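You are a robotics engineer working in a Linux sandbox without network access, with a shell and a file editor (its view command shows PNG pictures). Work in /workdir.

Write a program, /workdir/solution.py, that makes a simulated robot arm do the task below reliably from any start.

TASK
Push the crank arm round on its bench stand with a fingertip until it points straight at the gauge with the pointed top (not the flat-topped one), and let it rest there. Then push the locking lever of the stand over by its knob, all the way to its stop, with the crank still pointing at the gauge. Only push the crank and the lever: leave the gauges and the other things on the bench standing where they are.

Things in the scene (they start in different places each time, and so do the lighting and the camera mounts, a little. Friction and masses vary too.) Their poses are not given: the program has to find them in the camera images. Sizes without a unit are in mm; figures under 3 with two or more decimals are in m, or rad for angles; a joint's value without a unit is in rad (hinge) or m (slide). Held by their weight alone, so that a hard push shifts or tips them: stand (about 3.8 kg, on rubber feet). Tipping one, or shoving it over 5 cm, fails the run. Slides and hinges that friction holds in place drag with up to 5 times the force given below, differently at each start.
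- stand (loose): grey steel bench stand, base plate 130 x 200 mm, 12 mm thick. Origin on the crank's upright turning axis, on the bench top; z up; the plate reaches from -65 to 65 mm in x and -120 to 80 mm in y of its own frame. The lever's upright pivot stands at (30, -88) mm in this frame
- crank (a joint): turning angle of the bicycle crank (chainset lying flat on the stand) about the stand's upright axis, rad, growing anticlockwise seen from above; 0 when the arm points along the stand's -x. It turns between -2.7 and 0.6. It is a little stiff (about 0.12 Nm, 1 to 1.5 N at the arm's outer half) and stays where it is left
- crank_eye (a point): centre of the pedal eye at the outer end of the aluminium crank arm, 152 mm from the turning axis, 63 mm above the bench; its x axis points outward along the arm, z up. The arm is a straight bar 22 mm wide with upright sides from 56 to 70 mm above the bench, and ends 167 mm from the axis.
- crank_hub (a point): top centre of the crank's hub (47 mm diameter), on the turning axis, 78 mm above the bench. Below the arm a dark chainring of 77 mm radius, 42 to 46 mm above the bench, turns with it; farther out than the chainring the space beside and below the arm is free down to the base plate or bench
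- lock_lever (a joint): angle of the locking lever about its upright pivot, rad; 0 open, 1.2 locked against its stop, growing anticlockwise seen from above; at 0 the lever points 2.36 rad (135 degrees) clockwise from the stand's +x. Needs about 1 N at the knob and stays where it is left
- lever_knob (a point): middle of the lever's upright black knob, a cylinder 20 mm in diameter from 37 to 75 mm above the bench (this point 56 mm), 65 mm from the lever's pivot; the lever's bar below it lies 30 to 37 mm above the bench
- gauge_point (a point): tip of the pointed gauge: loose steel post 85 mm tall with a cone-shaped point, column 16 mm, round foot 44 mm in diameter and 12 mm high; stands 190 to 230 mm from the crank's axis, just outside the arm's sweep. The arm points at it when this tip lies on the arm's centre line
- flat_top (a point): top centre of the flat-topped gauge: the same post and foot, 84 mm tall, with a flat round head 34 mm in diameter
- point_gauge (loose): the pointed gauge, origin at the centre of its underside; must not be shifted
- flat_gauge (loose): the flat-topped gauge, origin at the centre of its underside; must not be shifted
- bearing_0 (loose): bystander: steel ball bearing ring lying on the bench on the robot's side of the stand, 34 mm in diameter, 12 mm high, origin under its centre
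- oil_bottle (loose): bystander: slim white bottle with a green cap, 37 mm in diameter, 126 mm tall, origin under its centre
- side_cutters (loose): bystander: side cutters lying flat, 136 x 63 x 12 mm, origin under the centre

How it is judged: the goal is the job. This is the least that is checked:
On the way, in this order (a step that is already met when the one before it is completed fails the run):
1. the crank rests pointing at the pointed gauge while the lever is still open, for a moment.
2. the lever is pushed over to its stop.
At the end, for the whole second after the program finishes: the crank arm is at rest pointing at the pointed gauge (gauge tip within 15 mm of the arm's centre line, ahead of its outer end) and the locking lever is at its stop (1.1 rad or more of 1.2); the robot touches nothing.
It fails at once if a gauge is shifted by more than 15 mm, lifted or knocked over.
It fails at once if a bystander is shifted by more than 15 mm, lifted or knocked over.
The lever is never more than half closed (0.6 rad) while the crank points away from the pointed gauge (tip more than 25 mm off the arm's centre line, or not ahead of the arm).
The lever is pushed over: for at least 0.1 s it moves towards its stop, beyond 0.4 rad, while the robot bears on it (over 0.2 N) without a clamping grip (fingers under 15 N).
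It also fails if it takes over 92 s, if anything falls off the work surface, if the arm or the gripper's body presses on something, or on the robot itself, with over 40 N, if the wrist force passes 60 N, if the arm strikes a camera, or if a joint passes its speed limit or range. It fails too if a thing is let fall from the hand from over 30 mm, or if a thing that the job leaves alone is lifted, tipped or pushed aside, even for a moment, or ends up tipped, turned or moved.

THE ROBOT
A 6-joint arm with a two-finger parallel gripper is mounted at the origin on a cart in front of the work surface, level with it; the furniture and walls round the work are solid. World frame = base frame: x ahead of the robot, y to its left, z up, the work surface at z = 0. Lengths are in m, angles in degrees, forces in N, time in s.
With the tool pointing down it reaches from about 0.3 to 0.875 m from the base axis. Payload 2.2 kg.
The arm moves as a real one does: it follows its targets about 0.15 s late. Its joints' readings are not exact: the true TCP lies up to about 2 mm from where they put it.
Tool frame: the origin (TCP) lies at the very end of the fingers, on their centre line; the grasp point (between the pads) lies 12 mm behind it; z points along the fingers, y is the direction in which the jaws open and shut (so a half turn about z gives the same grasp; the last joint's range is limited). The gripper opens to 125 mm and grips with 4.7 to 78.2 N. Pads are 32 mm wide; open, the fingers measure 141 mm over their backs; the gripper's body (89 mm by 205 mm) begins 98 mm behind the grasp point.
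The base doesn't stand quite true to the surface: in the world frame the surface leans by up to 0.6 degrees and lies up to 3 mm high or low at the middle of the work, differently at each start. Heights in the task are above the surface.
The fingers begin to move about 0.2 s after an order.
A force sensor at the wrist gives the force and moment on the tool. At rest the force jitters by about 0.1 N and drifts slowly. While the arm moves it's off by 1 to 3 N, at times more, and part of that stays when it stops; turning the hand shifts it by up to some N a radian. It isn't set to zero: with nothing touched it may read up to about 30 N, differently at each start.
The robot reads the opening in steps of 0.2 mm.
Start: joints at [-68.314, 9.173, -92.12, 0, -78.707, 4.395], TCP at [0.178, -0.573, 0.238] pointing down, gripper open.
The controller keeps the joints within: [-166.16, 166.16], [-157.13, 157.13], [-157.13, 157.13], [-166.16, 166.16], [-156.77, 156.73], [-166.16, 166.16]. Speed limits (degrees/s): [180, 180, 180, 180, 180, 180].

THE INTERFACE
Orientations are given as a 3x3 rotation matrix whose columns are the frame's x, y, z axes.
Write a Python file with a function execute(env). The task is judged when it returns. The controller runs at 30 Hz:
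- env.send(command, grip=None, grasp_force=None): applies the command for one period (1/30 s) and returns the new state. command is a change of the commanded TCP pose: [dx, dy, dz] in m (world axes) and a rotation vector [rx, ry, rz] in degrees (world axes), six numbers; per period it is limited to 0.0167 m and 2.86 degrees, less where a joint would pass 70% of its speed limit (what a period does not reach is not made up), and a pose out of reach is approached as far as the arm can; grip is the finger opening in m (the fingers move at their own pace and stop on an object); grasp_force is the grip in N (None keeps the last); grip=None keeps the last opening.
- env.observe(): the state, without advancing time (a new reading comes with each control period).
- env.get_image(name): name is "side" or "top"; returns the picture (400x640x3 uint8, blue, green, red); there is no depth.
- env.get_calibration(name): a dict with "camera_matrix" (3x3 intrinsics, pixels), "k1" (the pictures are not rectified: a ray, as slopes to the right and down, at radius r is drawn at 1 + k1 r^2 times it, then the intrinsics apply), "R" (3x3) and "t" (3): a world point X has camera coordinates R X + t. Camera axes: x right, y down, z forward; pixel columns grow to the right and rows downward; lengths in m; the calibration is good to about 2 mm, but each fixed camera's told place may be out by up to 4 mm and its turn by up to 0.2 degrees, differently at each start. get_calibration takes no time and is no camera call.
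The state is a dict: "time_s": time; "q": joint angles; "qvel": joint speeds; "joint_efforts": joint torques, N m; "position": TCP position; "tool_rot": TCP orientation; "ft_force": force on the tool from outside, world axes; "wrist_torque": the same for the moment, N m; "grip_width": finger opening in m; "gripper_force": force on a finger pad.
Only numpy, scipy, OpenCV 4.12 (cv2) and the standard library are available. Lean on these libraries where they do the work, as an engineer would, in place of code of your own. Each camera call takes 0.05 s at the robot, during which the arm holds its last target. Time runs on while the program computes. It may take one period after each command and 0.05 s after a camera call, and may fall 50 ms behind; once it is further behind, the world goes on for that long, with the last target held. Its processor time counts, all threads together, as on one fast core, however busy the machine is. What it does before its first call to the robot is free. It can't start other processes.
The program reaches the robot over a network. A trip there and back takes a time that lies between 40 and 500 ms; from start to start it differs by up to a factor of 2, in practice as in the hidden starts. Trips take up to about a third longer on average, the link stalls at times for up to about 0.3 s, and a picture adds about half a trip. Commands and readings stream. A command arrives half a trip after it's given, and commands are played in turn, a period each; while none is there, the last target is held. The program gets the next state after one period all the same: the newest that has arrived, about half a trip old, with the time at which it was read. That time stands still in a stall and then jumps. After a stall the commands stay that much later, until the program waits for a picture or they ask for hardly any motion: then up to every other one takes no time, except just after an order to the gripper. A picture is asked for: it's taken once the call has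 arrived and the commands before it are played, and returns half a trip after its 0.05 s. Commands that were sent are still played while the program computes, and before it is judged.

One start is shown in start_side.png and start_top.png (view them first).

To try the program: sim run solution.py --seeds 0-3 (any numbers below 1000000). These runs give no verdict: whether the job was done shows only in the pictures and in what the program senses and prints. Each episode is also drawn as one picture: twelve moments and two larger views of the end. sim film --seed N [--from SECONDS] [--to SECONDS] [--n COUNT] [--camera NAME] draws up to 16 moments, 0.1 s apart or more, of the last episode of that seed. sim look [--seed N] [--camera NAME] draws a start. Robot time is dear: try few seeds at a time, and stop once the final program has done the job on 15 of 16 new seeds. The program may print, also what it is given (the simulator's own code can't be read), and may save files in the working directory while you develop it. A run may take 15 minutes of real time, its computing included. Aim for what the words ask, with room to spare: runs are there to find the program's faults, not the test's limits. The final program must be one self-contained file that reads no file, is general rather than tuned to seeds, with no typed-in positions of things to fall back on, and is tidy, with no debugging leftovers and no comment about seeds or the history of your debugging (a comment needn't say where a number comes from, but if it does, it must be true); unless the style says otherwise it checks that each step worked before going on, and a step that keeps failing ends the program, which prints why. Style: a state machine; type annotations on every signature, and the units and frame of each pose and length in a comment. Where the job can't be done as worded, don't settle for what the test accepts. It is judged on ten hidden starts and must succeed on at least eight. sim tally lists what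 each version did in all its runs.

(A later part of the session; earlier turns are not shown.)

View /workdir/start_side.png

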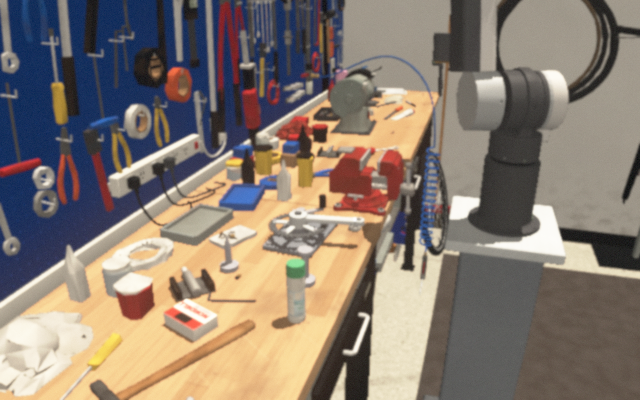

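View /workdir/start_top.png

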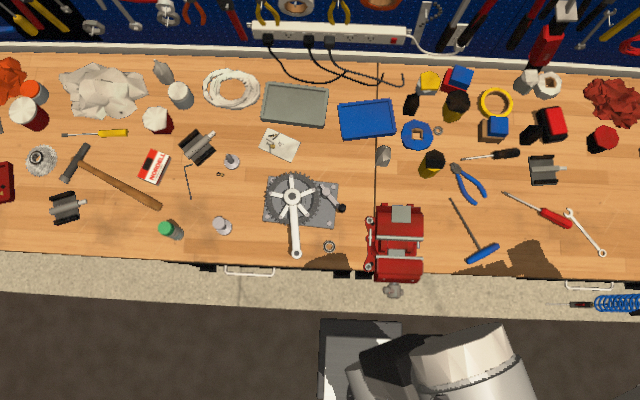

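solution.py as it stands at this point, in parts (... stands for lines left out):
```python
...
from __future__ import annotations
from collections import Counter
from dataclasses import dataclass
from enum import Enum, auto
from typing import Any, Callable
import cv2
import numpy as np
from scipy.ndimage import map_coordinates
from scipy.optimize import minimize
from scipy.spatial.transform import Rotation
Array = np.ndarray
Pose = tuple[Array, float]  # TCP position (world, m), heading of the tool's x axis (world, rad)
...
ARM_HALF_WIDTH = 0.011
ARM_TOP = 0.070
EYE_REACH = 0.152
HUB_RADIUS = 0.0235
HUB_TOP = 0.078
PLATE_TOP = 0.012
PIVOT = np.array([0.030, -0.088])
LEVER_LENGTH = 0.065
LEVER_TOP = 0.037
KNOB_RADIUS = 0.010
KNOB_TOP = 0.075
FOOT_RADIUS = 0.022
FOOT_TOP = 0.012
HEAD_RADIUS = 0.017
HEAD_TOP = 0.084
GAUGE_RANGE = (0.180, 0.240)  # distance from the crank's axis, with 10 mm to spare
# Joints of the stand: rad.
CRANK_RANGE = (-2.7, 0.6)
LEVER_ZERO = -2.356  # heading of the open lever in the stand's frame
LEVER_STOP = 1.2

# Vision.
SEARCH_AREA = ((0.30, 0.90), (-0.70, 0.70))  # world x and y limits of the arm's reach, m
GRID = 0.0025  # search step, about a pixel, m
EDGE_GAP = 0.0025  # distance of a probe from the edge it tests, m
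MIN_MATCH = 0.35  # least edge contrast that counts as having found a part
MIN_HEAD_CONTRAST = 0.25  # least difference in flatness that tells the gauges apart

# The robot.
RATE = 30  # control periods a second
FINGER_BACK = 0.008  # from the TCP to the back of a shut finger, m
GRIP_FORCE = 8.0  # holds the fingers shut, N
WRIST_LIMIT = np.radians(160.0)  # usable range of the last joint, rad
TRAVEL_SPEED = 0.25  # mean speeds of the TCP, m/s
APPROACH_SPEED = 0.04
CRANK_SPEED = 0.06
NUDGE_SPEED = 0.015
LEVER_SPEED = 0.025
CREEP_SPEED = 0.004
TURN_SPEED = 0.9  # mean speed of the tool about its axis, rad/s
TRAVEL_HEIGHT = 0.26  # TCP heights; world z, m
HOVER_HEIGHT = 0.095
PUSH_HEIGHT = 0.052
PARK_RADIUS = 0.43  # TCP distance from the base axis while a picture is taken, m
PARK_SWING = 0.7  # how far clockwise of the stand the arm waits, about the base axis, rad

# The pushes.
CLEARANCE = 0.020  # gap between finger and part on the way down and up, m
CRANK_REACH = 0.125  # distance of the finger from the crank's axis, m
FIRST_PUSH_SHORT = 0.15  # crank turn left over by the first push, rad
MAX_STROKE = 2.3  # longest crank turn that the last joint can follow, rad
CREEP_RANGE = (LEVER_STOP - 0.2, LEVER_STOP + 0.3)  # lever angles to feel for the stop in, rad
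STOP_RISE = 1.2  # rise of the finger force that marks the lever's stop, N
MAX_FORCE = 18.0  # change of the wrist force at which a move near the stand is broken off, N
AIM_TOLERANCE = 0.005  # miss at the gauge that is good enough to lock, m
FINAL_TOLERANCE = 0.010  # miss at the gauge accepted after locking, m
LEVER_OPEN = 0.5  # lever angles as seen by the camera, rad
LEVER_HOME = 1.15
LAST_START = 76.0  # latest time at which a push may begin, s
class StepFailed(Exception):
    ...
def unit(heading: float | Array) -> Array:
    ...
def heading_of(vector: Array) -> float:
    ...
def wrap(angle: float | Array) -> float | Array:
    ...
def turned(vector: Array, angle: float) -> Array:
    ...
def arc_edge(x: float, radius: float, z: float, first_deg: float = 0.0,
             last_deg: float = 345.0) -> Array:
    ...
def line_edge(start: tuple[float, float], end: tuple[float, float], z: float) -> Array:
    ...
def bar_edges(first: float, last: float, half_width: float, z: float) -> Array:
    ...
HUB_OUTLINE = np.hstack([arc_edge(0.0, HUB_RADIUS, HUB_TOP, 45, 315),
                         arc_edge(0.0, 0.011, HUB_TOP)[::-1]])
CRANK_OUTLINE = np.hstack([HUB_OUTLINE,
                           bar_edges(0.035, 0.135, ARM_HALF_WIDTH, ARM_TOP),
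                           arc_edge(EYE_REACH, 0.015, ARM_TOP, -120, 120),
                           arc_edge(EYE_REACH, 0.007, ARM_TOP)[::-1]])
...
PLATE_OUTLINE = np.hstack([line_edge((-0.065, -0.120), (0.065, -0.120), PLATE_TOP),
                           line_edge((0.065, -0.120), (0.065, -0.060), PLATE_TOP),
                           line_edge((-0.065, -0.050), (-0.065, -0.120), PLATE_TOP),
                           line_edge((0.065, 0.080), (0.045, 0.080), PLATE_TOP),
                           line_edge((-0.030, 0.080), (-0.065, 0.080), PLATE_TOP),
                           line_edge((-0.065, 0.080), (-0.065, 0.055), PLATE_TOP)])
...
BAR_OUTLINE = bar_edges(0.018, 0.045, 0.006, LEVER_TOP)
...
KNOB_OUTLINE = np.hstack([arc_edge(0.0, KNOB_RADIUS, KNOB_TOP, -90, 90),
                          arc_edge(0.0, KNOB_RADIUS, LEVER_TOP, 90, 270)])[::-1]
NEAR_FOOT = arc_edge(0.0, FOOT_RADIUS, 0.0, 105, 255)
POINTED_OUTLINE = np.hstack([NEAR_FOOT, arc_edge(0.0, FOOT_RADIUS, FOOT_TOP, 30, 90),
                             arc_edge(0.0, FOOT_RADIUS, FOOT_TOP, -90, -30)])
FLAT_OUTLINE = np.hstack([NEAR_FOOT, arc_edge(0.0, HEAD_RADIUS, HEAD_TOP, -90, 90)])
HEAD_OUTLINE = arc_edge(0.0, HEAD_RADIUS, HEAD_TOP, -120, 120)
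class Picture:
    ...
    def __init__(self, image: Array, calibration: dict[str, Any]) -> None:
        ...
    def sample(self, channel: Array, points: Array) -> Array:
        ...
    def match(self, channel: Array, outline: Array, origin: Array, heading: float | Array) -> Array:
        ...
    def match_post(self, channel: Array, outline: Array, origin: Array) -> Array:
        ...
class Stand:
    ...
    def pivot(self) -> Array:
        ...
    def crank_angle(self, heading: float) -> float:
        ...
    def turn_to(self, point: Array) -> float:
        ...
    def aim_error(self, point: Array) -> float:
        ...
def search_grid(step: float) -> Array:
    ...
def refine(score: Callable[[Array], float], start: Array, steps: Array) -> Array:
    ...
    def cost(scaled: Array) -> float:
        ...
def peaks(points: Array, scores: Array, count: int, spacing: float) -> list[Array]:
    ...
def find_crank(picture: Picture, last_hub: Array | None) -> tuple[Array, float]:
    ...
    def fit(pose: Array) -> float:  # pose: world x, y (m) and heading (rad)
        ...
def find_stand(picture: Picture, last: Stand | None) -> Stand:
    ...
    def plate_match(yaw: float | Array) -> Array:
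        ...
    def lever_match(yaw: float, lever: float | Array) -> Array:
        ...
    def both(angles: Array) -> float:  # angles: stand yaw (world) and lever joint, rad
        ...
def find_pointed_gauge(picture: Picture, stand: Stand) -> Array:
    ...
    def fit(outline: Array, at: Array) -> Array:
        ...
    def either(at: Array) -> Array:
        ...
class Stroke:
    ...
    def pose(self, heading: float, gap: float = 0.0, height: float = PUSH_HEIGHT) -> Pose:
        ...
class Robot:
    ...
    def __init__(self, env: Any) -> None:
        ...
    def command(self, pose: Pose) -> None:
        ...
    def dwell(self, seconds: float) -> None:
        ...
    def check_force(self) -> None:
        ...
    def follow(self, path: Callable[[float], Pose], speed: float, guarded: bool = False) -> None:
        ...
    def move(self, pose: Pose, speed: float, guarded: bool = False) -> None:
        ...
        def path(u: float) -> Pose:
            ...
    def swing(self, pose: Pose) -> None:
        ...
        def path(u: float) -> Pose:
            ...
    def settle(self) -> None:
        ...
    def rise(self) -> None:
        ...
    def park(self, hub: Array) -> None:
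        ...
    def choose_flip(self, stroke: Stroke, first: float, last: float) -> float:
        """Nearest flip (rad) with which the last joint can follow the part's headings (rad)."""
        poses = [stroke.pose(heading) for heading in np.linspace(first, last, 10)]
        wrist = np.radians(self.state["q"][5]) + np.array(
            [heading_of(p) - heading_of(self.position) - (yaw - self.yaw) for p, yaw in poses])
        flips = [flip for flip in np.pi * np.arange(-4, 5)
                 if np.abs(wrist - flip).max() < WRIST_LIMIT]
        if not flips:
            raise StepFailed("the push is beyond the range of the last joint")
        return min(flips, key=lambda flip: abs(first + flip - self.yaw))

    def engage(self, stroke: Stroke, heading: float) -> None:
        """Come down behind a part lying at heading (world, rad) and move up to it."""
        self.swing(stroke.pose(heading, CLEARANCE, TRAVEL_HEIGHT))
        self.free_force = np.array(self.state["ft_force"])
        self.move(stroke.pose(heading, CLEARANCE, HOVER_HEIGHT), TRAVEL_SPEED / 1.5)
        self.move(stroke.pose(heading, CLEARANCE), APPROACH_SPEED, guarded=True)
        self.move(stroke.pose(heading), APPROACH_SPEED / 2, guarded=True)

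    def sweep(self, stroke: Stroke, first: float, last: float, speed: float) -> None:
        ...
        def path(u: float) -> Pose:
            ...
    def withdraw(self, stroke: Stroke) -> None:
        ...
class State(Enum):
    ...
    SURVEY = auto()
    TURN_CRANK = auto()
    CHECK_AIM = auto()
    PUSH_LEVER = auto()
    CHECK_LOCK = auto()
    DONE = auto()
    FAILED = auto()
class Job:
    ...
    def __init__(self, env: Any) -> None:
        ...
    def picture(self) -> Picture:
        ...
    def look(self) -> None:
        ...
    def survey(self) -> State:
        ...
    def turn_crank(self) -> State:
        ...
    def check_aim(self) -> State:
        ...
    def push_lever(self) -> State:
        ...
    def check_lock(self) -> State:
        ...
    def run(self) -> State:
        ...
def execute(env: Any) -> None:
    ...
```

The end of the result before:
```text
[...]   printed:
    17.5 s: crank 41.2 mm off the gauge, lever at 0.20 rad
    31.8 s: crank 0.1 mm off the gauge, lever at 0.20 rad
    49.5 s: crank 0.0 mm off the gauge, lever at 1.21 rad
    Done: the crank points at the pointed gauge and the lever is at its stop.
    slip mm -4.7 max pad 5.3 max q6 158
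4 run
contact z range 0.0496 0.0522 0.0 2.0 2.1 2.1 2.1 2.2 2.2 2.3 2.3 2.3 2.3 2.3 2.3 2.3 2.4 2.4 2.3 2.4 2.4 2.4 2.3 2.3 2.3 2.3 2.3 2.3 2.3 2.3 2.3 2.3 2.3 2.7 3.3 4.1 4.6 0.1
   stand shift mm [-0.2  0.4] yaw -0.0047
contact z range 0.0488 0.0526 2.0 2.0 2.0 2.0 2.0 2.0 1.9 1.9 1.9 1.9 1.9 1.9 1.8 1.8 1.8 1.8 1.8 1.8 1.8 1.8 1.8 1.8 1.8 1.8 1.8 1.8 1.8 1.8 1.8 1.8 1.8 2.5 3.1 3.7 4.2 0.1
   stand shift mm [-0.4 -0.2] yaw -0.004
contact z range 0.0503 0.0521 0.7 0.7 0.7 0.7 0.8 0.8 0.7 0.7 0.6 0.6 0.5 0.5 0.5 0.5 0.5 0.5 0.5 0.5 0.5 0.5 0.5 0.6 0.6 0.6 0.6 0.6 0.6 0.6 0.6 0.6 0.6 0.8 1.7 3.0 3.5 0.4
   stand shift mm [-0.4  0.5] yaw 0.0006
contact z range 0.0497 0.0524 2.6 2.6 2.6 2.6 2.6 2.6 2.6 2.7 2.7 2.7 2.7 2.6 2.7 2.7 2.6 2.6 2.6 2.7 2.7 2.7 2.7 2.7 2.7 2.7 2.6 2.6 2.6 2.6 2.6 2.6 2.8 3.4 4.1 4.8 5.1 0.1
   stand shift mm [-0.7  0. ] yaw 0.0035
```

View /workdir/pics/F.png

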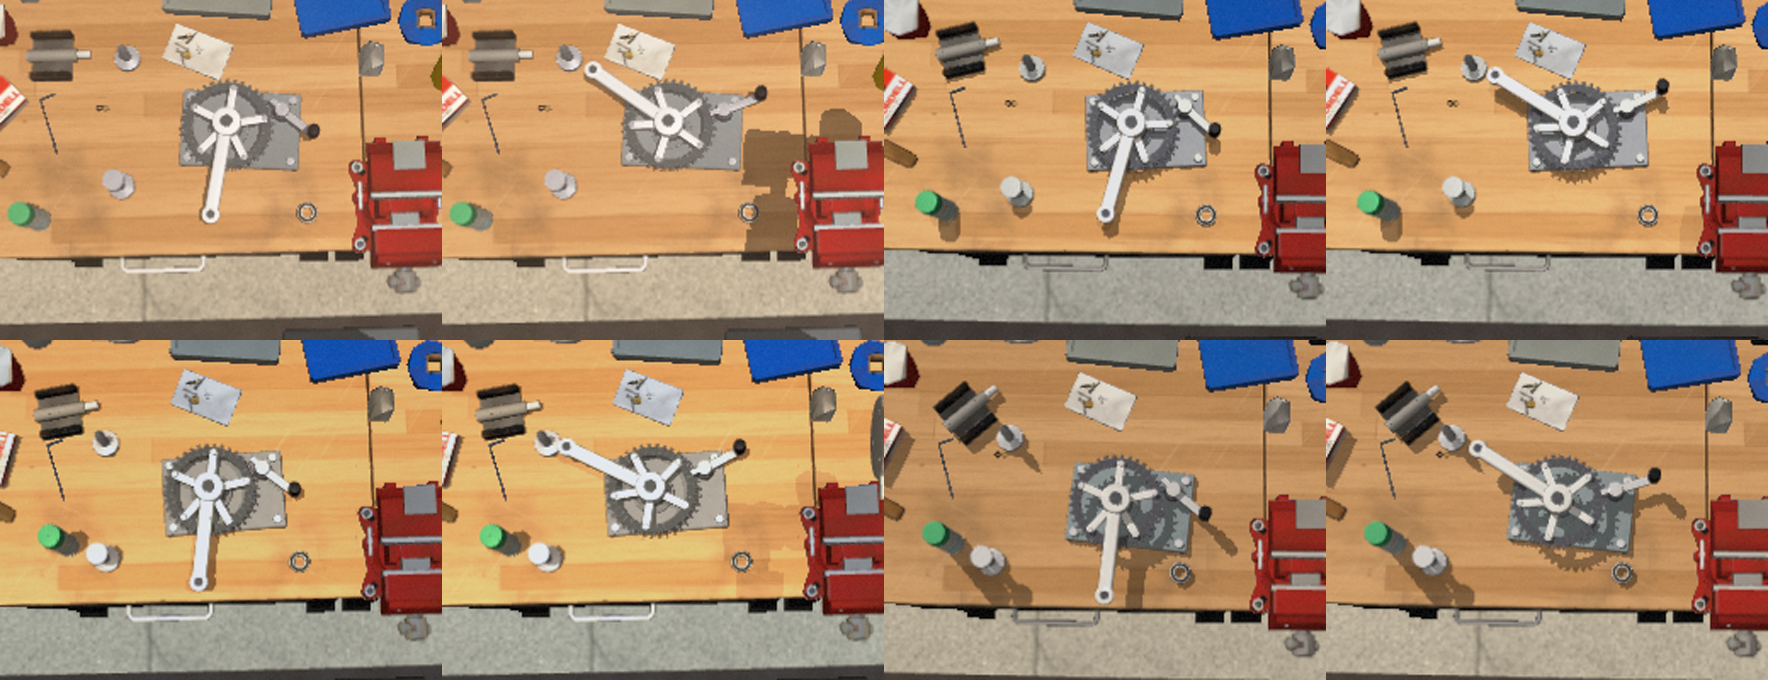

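```bash
cd /workdir; python3 - <<'E'
s=open('solution.py').read()
a=s.index("        flips = [flip for"); b=s.index("    def engage")
s=s[:a]+'''        flips = np.pi * np.arange(-4, 5)
        flips = flips[np.abs(wrist - flips[:, None]).max(axis=1) < WRIST_LIMIT]
        if flips.size == 0:
            raise StepFailed("the push is beyond the range of the last joint")
        return float(flips[np.argmin(np.abs(first + flips - self.yaw))])

'''+s[b:]
s=s.replace("MAX_STROKE = 2.3 ","MAX_STROKE = 2.15 ")
s=s.replace('''# Vision.
SEARCH_AREA = ((0.30, 0.90), (-0.70, 0.70))  # world x and y limits of the arm's reach, m''','''# Vision.
SEARCH_AREA = ((0.30, 0.90), (-0.70, 0.70))  # the bench within reach; world x and y limits, m''')
open('solution.py','w').write(s)
E
sim run solution.py --seeds 100-107 | grep -v drawn
```

```bash
cd /workdir; sed -n 1,175p solution.py; awk 'length>100' solution.py
```

```text
seed 100: ran (49.6 s, 0.47 s of it while the program computed)
  peaks (forces smoothed over 0.04 s; joint_speed as a share of its limit): {'wrist_N': 9.36, 'joint_speed': 0.34}
  printed:
    17.9 s: crank 38.6 mm off the gauge, lever at 0.25 rad
    32.0 s: crank 1.1 mm off the gauge, lever at 0.25 rad
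    47.8 s: crank 1.1 mm off the gauge, lever at 1.22 rad
    Done: the crank points at the pointed gauge and the lever is at its stop.
seed 101: ran (44.43 s, 0.47 s of it while the program computed)
  peaks (forces smoothed over 0.04 s; joint_speed as a share of its limit): {'wrist_N': 9.21, 'joint_speed': 0.37}
  printed:
    15.3 s: crank 34.7 mm off the gauge, lever at 0.01 rad
    26.7 s: crank 1.2 mm off the gauge, lever at 0.01 rad
    42.6 s: crank 1.3 mm off the gauge, lever at 1.21 rad
    Done: the crank points at the pointed gauge and the lever is at its stop.
seed 102: ran (42.24 s, 0.46 s of it while the program computed)
  peaks (forces smoothed over 0.04 s; joint_speed as a share of its limit): {'wrist_N': 7.97, 'joint_speed': 0.36}
  printed:
    15.4 s: crank 24.1 mm off the gauge, lever at 0.11 rad
    26.4 s: crank 1.8 mm off the gauge, lever at 0.11 rad
    40.5 s: crank 1.7 mm off the gauge, lever at 1.22 rad
    Done: the crank points at the pointed gauge and the lever is at its stop.
seed 103: ran (45.39 s, 0.53 s of it while the program computed)
  peaks (forces smoothed over 0.04 s; joint_speed as a share of its limit): {'wrist_N': 12.3, 'joint_speed': 0.24}
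  printed:
    17.6 s: crank 34.3 mm off the gauge, lever at 0.12 rad
    29.1 s: crank 2.3 mm off the gauge, lever at 0.12 rad
    43.7 s: crank 2.4 mm off the gauge, lever at 1.21 rad
    Done: the crank points at the pointed gauge and the lever is at its stop.
seed 104: ran (45.13 s, 0.42 s of it while the program computed)
  peaks (forces smoothed over 0.04 s; joint_speed as a share of its limit): {'wrist_N': 10.66, 'joint_speed': 0.31}
  printed:
    15.2 s: crank 35.9 mm off the gauge, lever at 0.13 rad
    26.4 s: crank 1.8 mm off the gauge, lever at 0.13 rad
    43.5 s: crank 1.8 mm off the gauge, lever at 1.22 rad
    Done: the crank points at the pointed gauge and the lever is at its stop.
seed 105: ran (44.81 s, 0.5 s of it while the program computed)
  peaks (forces smoothed over 0.04 s; joint_speed as a share of its limit): {'wrist_N': 8.6, 'joint_speed': 0.24}
  printed:
    16.9 s: crank 26.0 mm off the gauge, lever at 0.04 rad
    28.7 s: crank 1.6 mm off the gauge, lever at 0.04 rad
    43.0 s: crank 1.6 mm off the gauge, lever at 1.22 rad
    Done: the crank points at the pointed gauge and the lever is at its stop.
seed 106: ran (59.33 s, 0.54 s of it while the program computed)
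  peaks (forces smoothed over 0.04 s; joint_speed as a share of its limit): {'wrist_N': 7.64, 'joint_speed': 0.34}
  printed:
    16.9 s: crank 39.7 mm off the gauge, lever at 0.30 rad
    31.1 s: crank 6.4 mm off the gauge, lever at 0.30 rad
    42.3 s: crank 1.8 mm off the gauge, lever at 0.30 rad
    57.7 s: crank 1.7 mm off the gauge, lever at 1.22 rad
    Done: the crank points at the pointed gauge and the lever is at its stop.
seed 107: ran (45.71 s, 0.57 s of it while the program computed)
  peaks (forces smoothed over 0.04 s; joint_speed as a share of its limit): {'wrist_N': 7.0, 'joint_speed': 0.24}
  printed:
    17.5 s: crank 32.4 mm off the gauge, lever at 0.15 rad
    29.0 s: crank 3.9 mm off the gauge, lever at 0.14 rad
    44.0 s: crank 3.8 mm off the gauge, lever at 1.21 rad
    Done: the crank points at the pointed gauge and the lever is at its stop.
8 run
```

```text
"""Turn the crank on its bench stand to the pointed gauge, then push the locking lever home.

Lengths are in m and angles in rad unless a name or comment says otherwise. "World" is the
robot's base frame (x ahead, y left, z up, bench at z = 0); headings are anticlockwise from
world +x, seen from above.

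The parts are found by fitting outline models to pictures from the top camera. All pushing
is done with the back of the shut fingertips, pointing straight down. The camera's told pose
is too rough to aim the crank in one go, so the first push stops short and the next picture
shows how far crank and finger disagree. The lever's stop is found by feel.
"""
from __future__ import annotations

from collections import Counter
from dataclasses import dataclass
from enum import Enum, auto
from typing import Any, Callable

import cv2
import numpy as np
from scipy.ndimage import map_coordinates
from scipy.optimize import minimize
from scipy.spatial.transform import Rotation

Array = np.ndarray
Pose = tuple[Array, float]  # TCP position (world, m), heading of the tool's x axis (world, rad)

# The parts: m, heights above the bench, planar positions in the stand's frame.
ARM_HALF_WIDTH = 0.011
ARM_TOP = 0.070
EYE_REACH = 0.152
HUB_RADIUS = 0.0235
HUB_TOP = 0.078
PLATE_TOP = 0.012
PIVOT = np.array([0.030, -0.088])
LEVER_LENGTH = 0.065
LEVER_TOP = 0.037
KNOB_RADIUS = 0.010
KNOB_TOP = 0.075
FOOT_RADIUS = 0.022
FOOT_TOP = 0.012
HEAD_RADIUS = 0.017
HEAD_TOP = 0.084
GAUGE_RANGE = (0.180, 0.240)  # distance from the crank's axis, with 10 mm to spare
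# Joints of the stand: rad.
CRANK_RANGE = (-2.7, 0.6)
LEVER_ZERO = -2.356  # heading of the open lever in the stand's frame
LEVER_STOP = 1.2

# Vision.
SEARCH_AREA = ((0.30, 0.90), (-0.70, 0.70))  # the bench within reach; world x and y limits, m
GRID = 0.0025  # search step, about a pixel, m
EDGE_GAP = 0.0025  # distance of a probe from the edge it tests, m
MIN_MATCH = 0.35  # least edge contrast that counts as having found a part
MIN_HEAD_CONTRAST = 0.25  # least difference in flatness that tells the gauges apart

# The robot.
RATE = 30  # control periods a second
FINGER_BACK = 0.008  # from the TCP to the back of a shut finger, m
GRIP_FORCE = 8.0  # holds the fingers shut, N
WRIST_LIMIT = np.radians(160.0)  # usable range of the last joint, rad
TRAVEL_SPEED = 0.25  # mean speeds of the TCP, m/s
APPROACH_SPEED = 0.04
CRANK_SPEED = 0.06
NUDGE_SPEED = 0.015
LEVER_SPEED = 0.025
CREEP_SPEED = 0.004
TURN_SPEED = 0.9  # mean speed of the tool about its axis, rad/s
TRAVEL_HEIGHT = 0.26  # TCP heights; world z, m
HOVER_HEIGHT = 0.095
PUSH_HEIGHT = 0.052
PARK_RADIUS = 0.43  # TCP distance from the base axis while a picture is taken, m
PARK_SWING = 0.7  # how far clockwise of the stand the arm waits, about the base axis, rad

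# The pushes.
CLEARANCE = 0.020  # gap between finger and part on the way down and up, m
CRANK_REACH = 0.125  # distance of the finger from the crank's axis, m
FIRST_PUSH_SHORT = 0.15  # crank turn left over by the first push, rad
MAX_STROKE = 2.15  # longest crank turn that the last joint can follow, rad
CREEP_RANGE = (LEVER_STOP - 0.2, LEVER_STOP + 0.3)  # lever angles to feel for the stop in, rad
STOP_RISE = 1.2  # rise of the finger force that marks the lever's stop, N
MAX_FORCE = 18.0  # change of the wrist force at which a move near the stand is broken off, N
AIM_TOLERANCE = 0.005  # miss at the gauge that is good enough to lock, m
FINAL_TOLERANCE = 0.010  # miss at the gauge accepted after locking, m
LEVER_OPEN = 0.5  # lever angles as seen by the camera, rad
LEVER_HOME = 1.15
LAST_START = 76.0  # latest time at which a push may begin, s


class StepFailed(Exception):
    """A step did not have the effect it should have had."""


def unit(heading: float | Array) -> Array:
    """Planar unit vector(s) with the given heading(s), rad."""
    return np.stack([np.cos(heading), np.sin(heading)], axis=-1)


def heading_of(vector: Array) -> float:
    """Heading of a planar vector, rad."""
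    return float(np.arctan2(vector[1], vector[0]))


def wrap(angle: float | Array) -> float | Array:
    """The same angle within [-pi, pi), rad."""
    return (angle + np.pi) % (2 * np.pi) - np.pi


def turned(vector: Array, angle: float) -> Array:
    """A planar vector turned anticlockwise by angle, rad."""
    return vector[0] * unit(angle) + vector[1] * unit(angle + np.pi / 2)


# ---------------------------------------------------------------------------- vision
# An outline is an array (2, n, 3) of probe pairs in a part's own frame, m: row 0 lies just
# inside an edge and row 1 just outside it. Reversing the rows describes a dark part.


def arc_edge(x: float, radius: float, z: float, first_deg: float = 0.0,
             last_deg: float = 345.0) -> Array:
    """Outline of a level arc centred on (x, 0, z); part frame, m."""
    normal = unit(np.radians(np.arange(first_deg, last_deg + 1, 15.0)))
    rows = [[x, 0.0] + (radius + gap) * normal for gap in (-EDGE_GAP, EDGE_GAP)]
    return np.insert(np.array(rows), 2, z, axis=2)


def line_edge(start: tuple[float, float], end: tuple[float, float], z: float) -> Array:
    """Outline of a level straight edge with the part on its left; part frame, m."""
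    along = np.subtract(end, start)
    points = np.linspace(start, end, int(np.linalg.norm(along) / 0.003) + 1)
    normal = unit(heading_of(along) - np.pi / 2)
    rows = [points + gap * normal for gap in (-EDGE_GAP, EDGE_GAP)]
    return np.insert(np.array(rows), 2, z, axis=2)


def bar_edges(first: float, last: float, half_width: float, z: float) -> Array:
    """Outline of both sides of a bar lying along x; part frame, m."""
    return np.hstack([line_edge((first, -half_width), (last, -half_width), z),
                      line_edge((last, half_width), (first, half_width), z)])


# Crank frame: origin on the turning axis, x along the arm.
HUB_OUTLINE = np.hstack([arc_edge(0.0, HUB_RADIUS, HUB_TOP, 45, 315),
                         arc_edge(0.0, 0.011, HUB_TOP)[::-1]])
CRANK_OUTLINE = np.hstack([HUB_OUTLINE,
                           bar_edges(0.035, 0.135, ARM_HALF_WIDTH, ARM_TOP),
                           arc_edge(EYE_REACH, 0.015, ARM_TOP, -120, 120),
                           arc_edge(EYE_REACH, 0.007, ARM_TOP)[::-1]])
# Stand frame: the stretches of the plate's rim that the chainring leaves in view.
PLATE_OUTLINE = np.hstack([line_edge((-0.065, -0.120), (0.065, -0.120), PLATE_TOP),
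                           line_edge((0.065, -0.120), (0.065, -0.060), PLATE_TOP),
                           line_edge((-0.065, -0.050), (-0.065, -0.120), PLATE_TOP),
                           line_edge((0.065, 0.080), (0.045, 0.080), PLATE_TOP),
                           line_edge((-0.030, 0.080), (-0.065, 0.080), PLATE_TOP),
                           line_edge((-0.065, 0.080), (-0.065, 0.055), PLATE_TOP)])
# Lever frame: origin on the pivot, x towards the knob.
BAR_OUTLINE = bar_edges(0.018, 0.045, 0.006, LEVER_TOP)
# Frame of an upright post: origin on the bench under it, x pointing away from the camera.
KNOB_OUTLINE = np.hstack([arc_edge(0.0, KNOB_RADIUS, KNOB_TOP, -90, 90),
                          arc_edge(0.0, KNOB_RADIUS, LEVER_TOP, 90, 270)])[::-1]
NEAR_FOOT = arc_edge(0.0, FOOT_RADIUS, 0.0, 105, 255)
POINTED_OUTLINE = np.hstack([NEAR_FOOT, arc_edge(0.0, FOOT_RADIUS, FOOT_TOP, 30, 90),
                             arc_edge(0.0, FOOT_RADIUS, FOOT_TOP, -90, -30)])
FLAT_OUTLINE = np.hstack([NEAR_FOOT, arc_edge(0.0, HEAD_RADIUS, HEAD_TOP, -90, 90)])
HEAD_OUTLINE = arc_edge(0.0, HEAD_RADIUS, HEAD_TOP, -120, 120)


class Picture:
    """A top-camera picture, reduced to two maps that shadows hardly disturb."""

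    def __init__(self, image: Array, calibration: dict[str, Any]) -> None:
        self.calibration = calibration
        self.nadir = (-calibration["R"].T @ calibration["t"])[:2]  # under the camera, world, m
        blue, _, red = cv2.split(cv2.GaussianBlur(image.astype(np.float32), (0, 0), 0.5) + 8.0)
        self.light = np.log(blue)  # metal is brighter than wood above all in blue
```

```bash
cd /workdir; sim run solution.py --seeds 108-115 | grep -v drawn; sim tally; cat > v6.py <<'E'
import cv2,glob,numpy as np
for b,name in ((100,'A'),(108,'B')):
    L=[]
    for s in range(b,b+8):
        im=cv2.imread(glob.glob(f'pics/film_*_{s}.png')[0])
        t=cv2.resize(im[810:990,120:370],None,fx=2,fy=2,interpolation=cv2.INTER_CUBIC); u=cv2.resize(im[865:1045,770:970],None,fx=2,fy=2,interpolation=cv2.INTER_CUBIC)
        cv2.putText(t,str(s),(5,25),0,.8,(0,0,255),2); L.append(np.hstack([t,u]))
    cv2.imwrite(f'pics/{name}.png',np.vstack([np.hstack(L[i:i+2]) for i in range(0,8,2)]))
E
python3 v6.py
```

View /workdir/pics/A.png

View /workdir/pics/B.png

```text
seed 108: ran (43.57 s, 0.59 s of it while the program computed)
  peaks (forces smoothed over 0.04 s; joint_speed as a share of its limit): {'wrist_N': 8.91, 'joint_speed': 0.34}
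  printed:
    15.3 s: crank 35.3 mm off the gauge, lever at 0.12 rad
    26.4 s: crank 0.5 mm off the gauge, lever at 0.13 rad
    41.9 s: crank 0.5 mm off the gauge, lever at 1.21 rad
    Done: the crank points at the pointed gauge and the lever is at its stop.
seed 109: ran (49.69 s, 0.35 s of it while the program computed)
  peaks (forces smoothed over 0.04 s; joint_speed as a share of its limit): {'wrist_N': 9.56, 'joint_speed': 0.34}
  printed:
    17.5 s: crank 30.9 mm off the gauge, lever at 0.12 rad
    31.6 s: crank 1.2 mm off the gauge, lever at 0.12 rad
    48.0 s: crank 1.2 mm off the gauge, lever at 1.21 rad
    Done: the crank points at the pointed gauge and the lever is at its stop.
seed 110: ran (61.71 s, 0.36 s of it while the program computed)
  peaks (forces smoothed over 0.04 s; joint_speed as a share of its limit): {'wrist_N': 7.94, 'joint_speed': 0.34}
  printed:
    17.3 s: crank 47.9 mm off the gauge, lever at 0.04 rad
    31.8 s: crank 8.1 mm off the gauge, lever at 0.04 rad
    43.1 s: crank 0.1 mm off the gauge, lever at 0.03 rad
    60.0 s: crank 0.1 mm off the gauge, lever at 1.22 rad
    Done: the crank points at the pointed gauge and the lever is at its stop.
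seed 111: ran (46.33 s, 0.49 s of it while the program computed)
  peaks (forces smoothed over 0.04 s; joint_speed as a share of its limit): {'wrist_N': 7.54, 'joint_speed': 0.23}
  printed:
    17.4 s: crank 27.9 mm off the gauge, lever at 0.08 rad
    29.1 s: crank 0.6 mm off the gauge, lever at 0.08 rad
    44.6 s: crank 0.6 mm off the gauge, lever at 1.21 rad
    Done: the crank points at the pointed gauge and the lever is at its stop.
seed 112: ran (47.99 s, 0.49 s of it while the program computed)
  peaks (forces smoothed over 0.04 s; joint_speed as a share of its limit): {'wrist_N': 12.21, 'joint_speed': 0.34}
  printed:
    18.0 s: crank 33.6 mm off the gauge, lever at 0.28 rad
    32.2 s: crank 1.3 mm off the gauge, lever at 0.28 rad
    46.2 s: crank 1.3 mm off the gauge, lever at 1.21 rad
    Done: the crank points at the pointed gauge and the lever is at its stop.
seed 113: ran (41.68 s, 0.47 s of it while the program computed)
  peaks (forces smoothed over 0.04 s; joint_speed as a share of its limit): {'wrist_N': 7.97, 'joint_speed': 0.37}
  printed:
    15.1 s: crank 26.7 mm off the gauge, lever at 0.09 rad
    26.0 s: crank 2.9 mm off the gauge, lever at 0.09 rad
    40.0 s: crank 3.0 mm off the gauge, lever at 1.21 rad
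    Done: the crank points at the pointed gauge and the lever is at its stop.
seed 114: ran (45.93 s, 0.49 s of it while the program computed)
  peaks (forces smoothed over 0.04 s; joint_speed as a share of its limit): {'wrist_N': 12.61, 'joint_speed': 0.28}
  printed:
    14.9 s: crank 43.3 mm off the gauge, lever at 0.16 rad
    26.4 s: crank 2.5 mm off the gauge, lever at 0.16 rad
    44.2 s: crank 2.6 mm off the gauge, lever at 1.22 rad
    Done: the crank points at the pointed gauge and the lever is at its stop.
seed 115: ran (43.09 s, 0.53 s of it while the program computed)
  peaks (forces smoothed over 0.04 s; joint_speed as a share of its limit): {'wrist_N': 7.2, 'joint_speed': 0.3}
  printed:
    15.0 s: crank 36.7 mm off the gauge, lever at 0.21 rad
    26.1 s: crank 0.2 mm off the gauge, lever at 0.21 rad
    41.5 s: crank 0.2 mm off the gauge, lever at 1.22 rad
    Done: the crank points at the pointed gauge and the lever is at its stop.
8 run
version 1, grab.py: 12 runs, on seeds 0-11; peak wrist force 1 N, highest fall 0 mm, largest shift of a thing to be left alone 0 mm
version 2, exp.py: 1 runs, on seeds 11; peak wrist force 11 N, highest fall 0 mm, largest shift of a thing to be left alone 0 mm
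version 3, dbg.py: 4 runs, on seeds 0-3; peak wrist force 11 N, highest fall 0 mm, largest shift of a thing to be left alone 0 mm
version 4, dbg.py: 4 runs, on seeds 8-11; peak wrist force 12 N, highest fall 0 mm, largest shift of a thing to be left alone 0 mm
version 5, solution.py as it stands: 16 runs, on seeds 100-115; peak wrist force 13 N, highest fall 0 mm, largest shift of a thing to be left alone 0 mm
```

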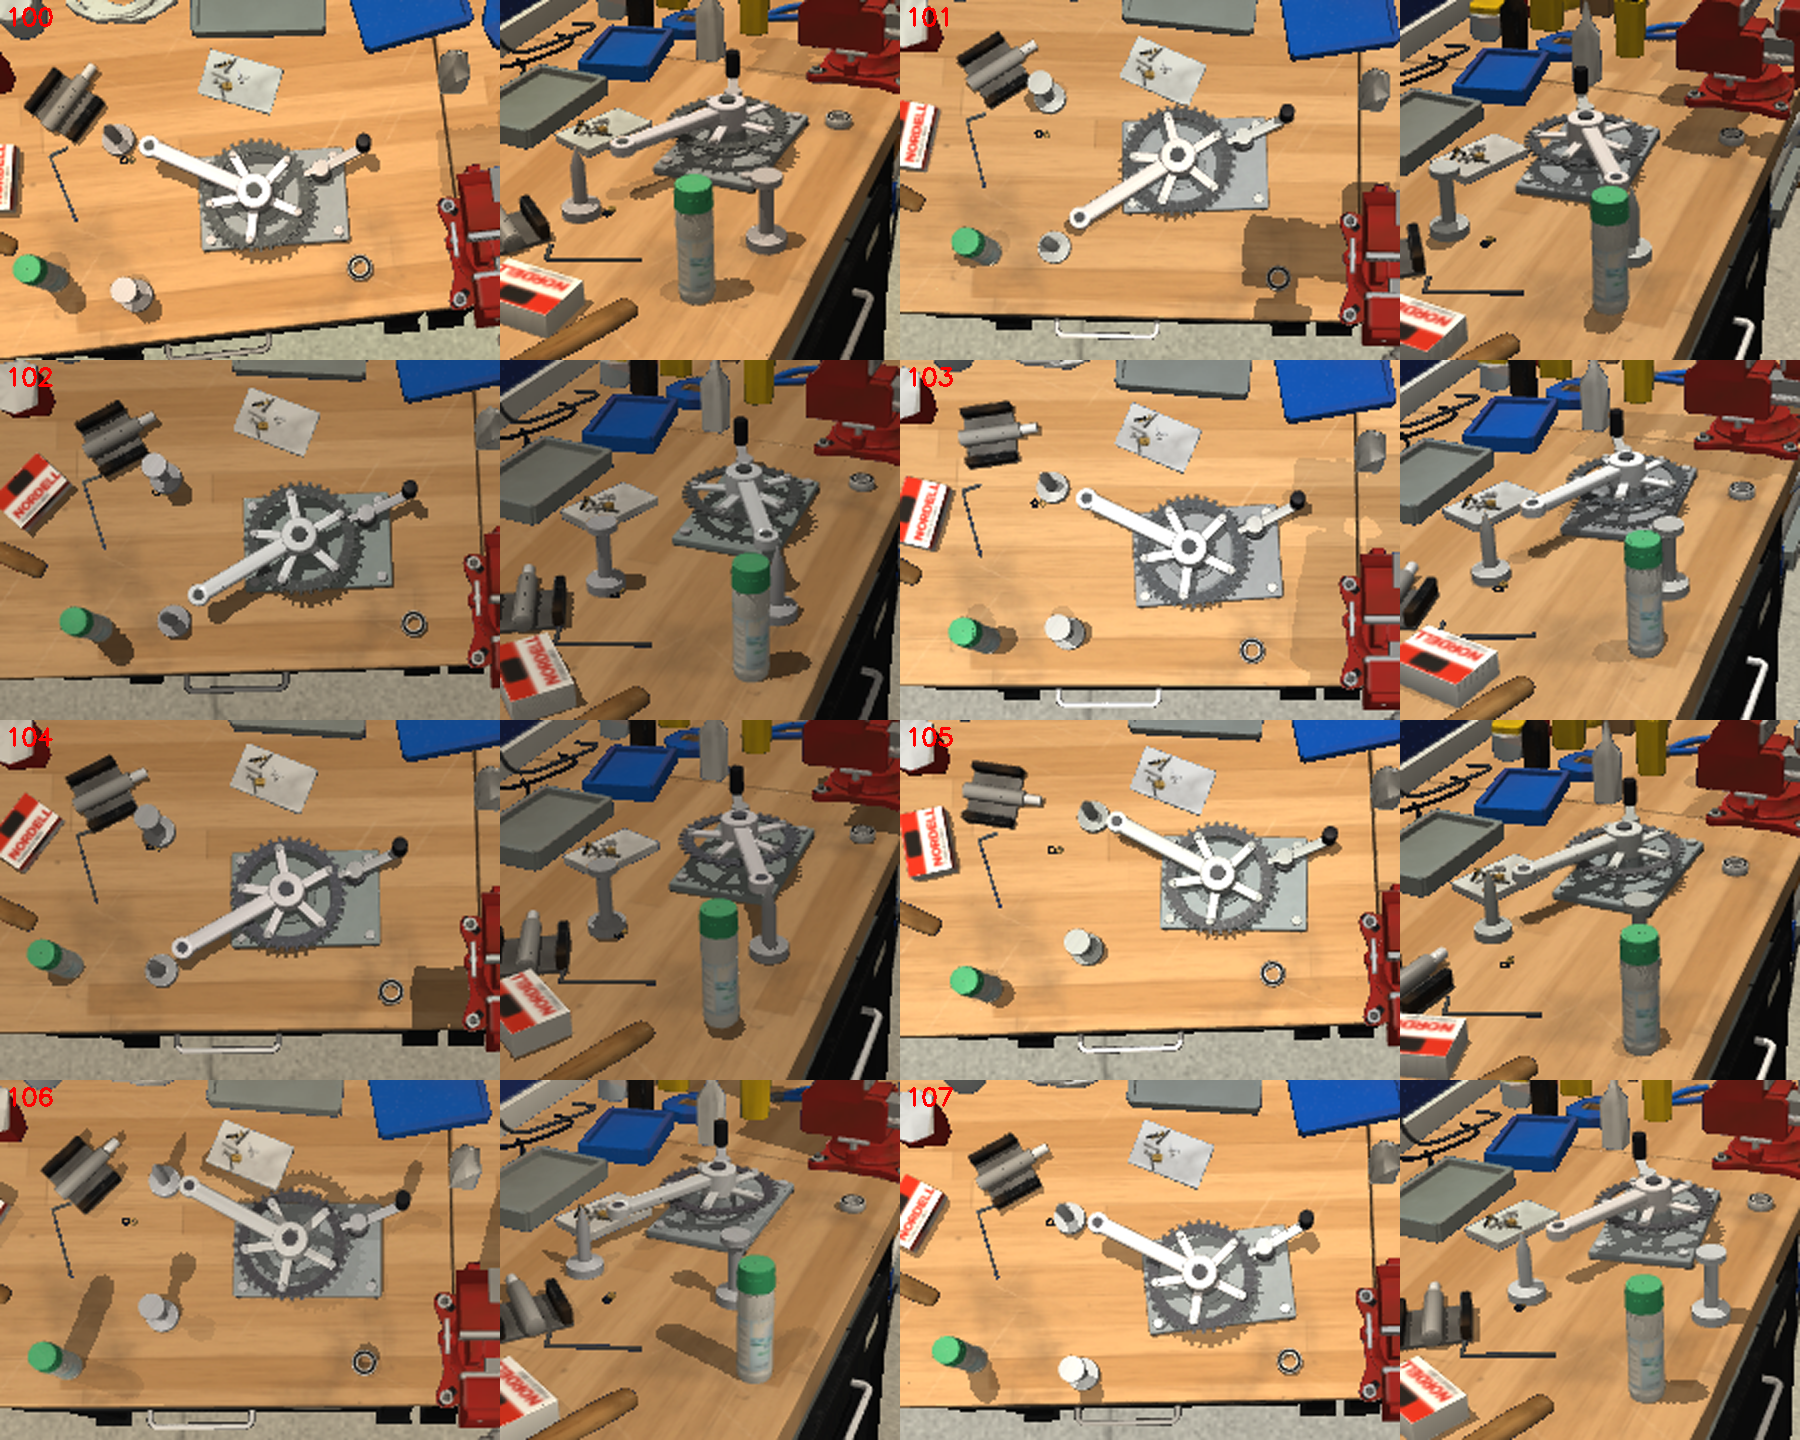

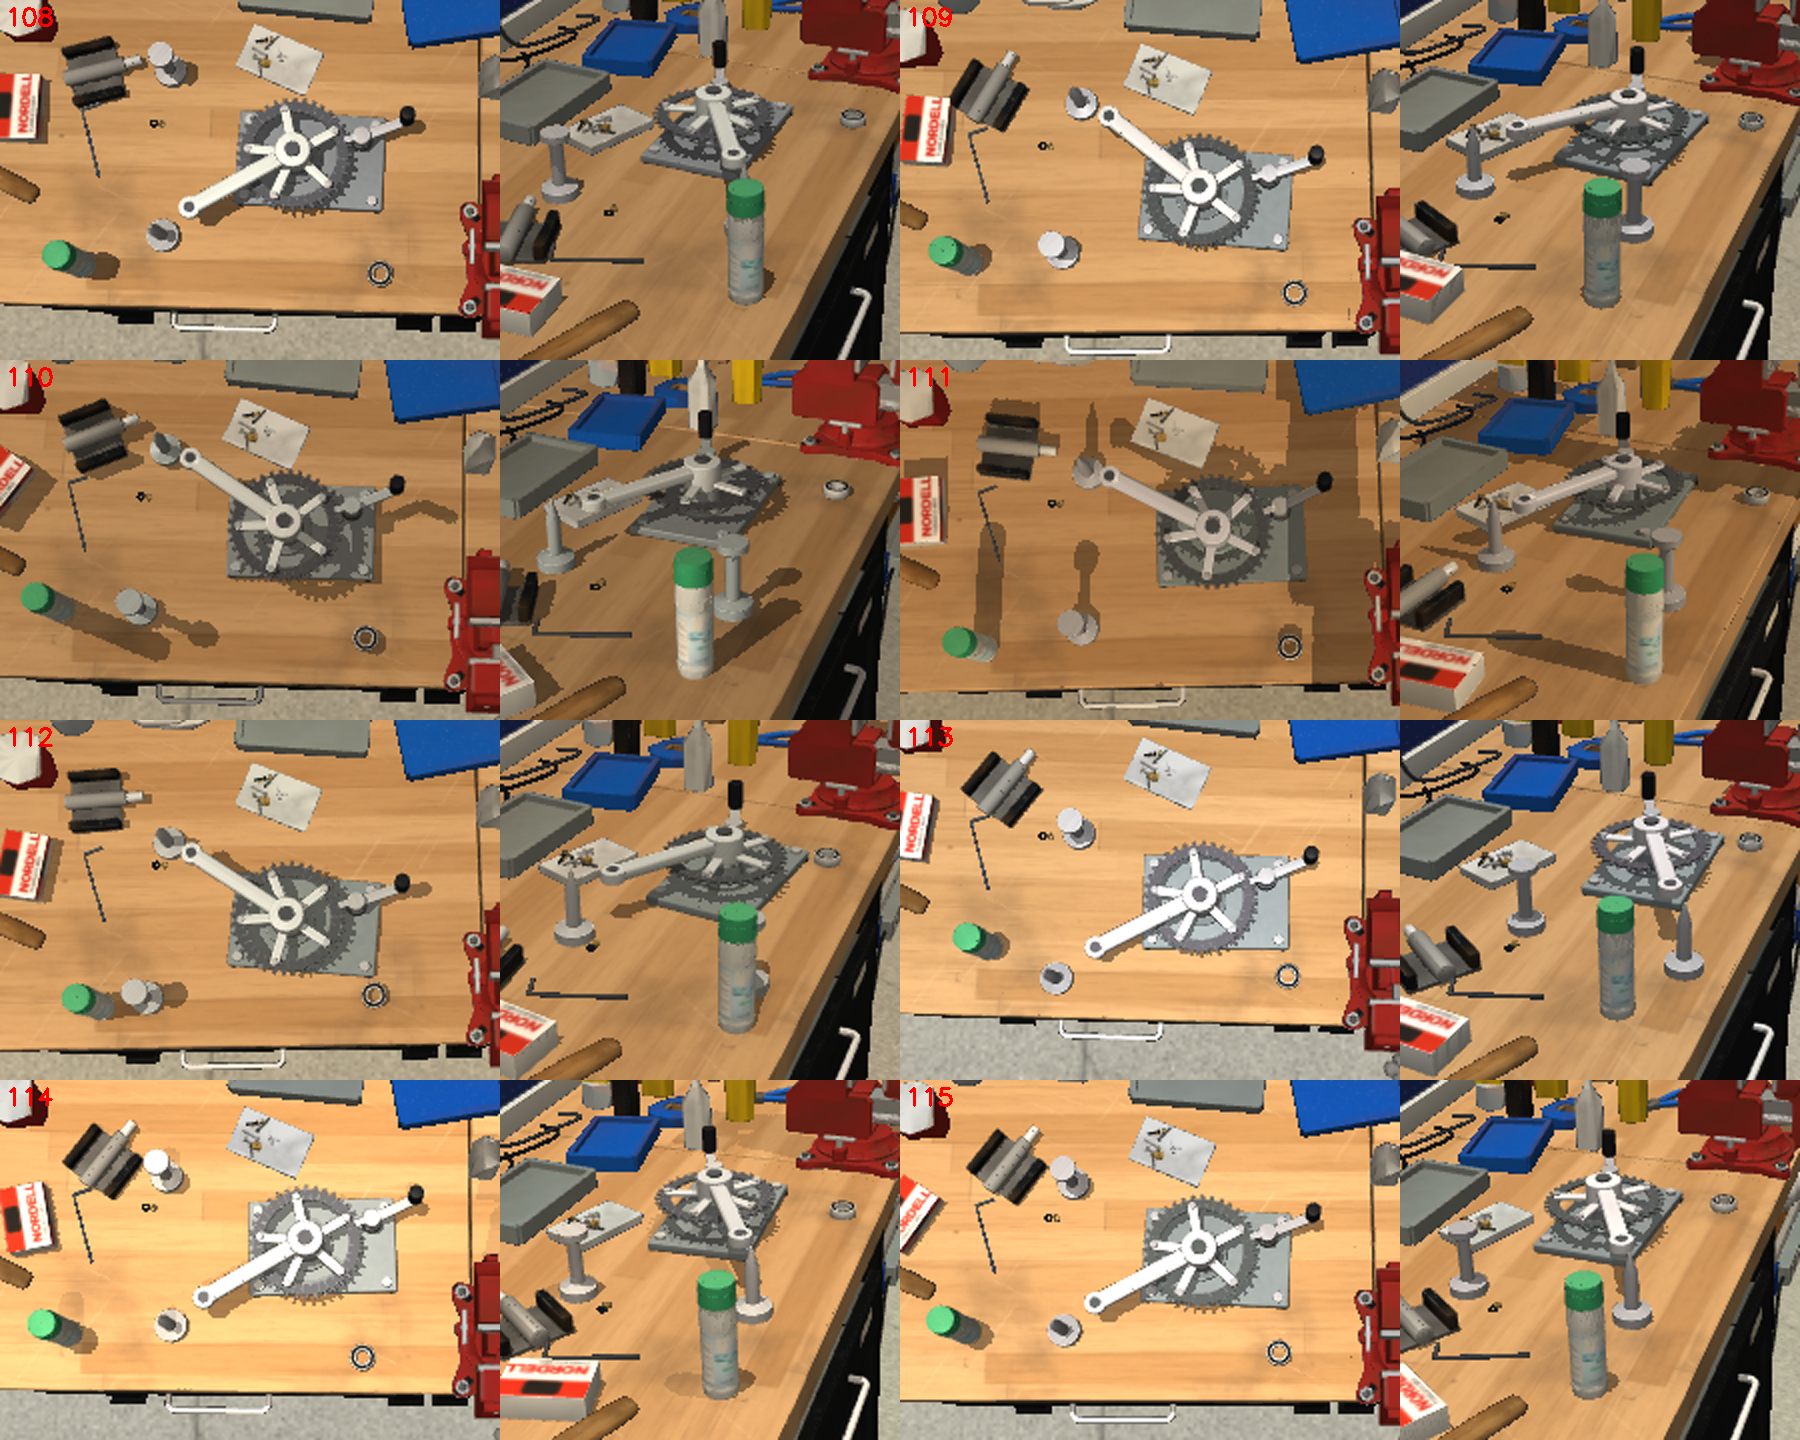

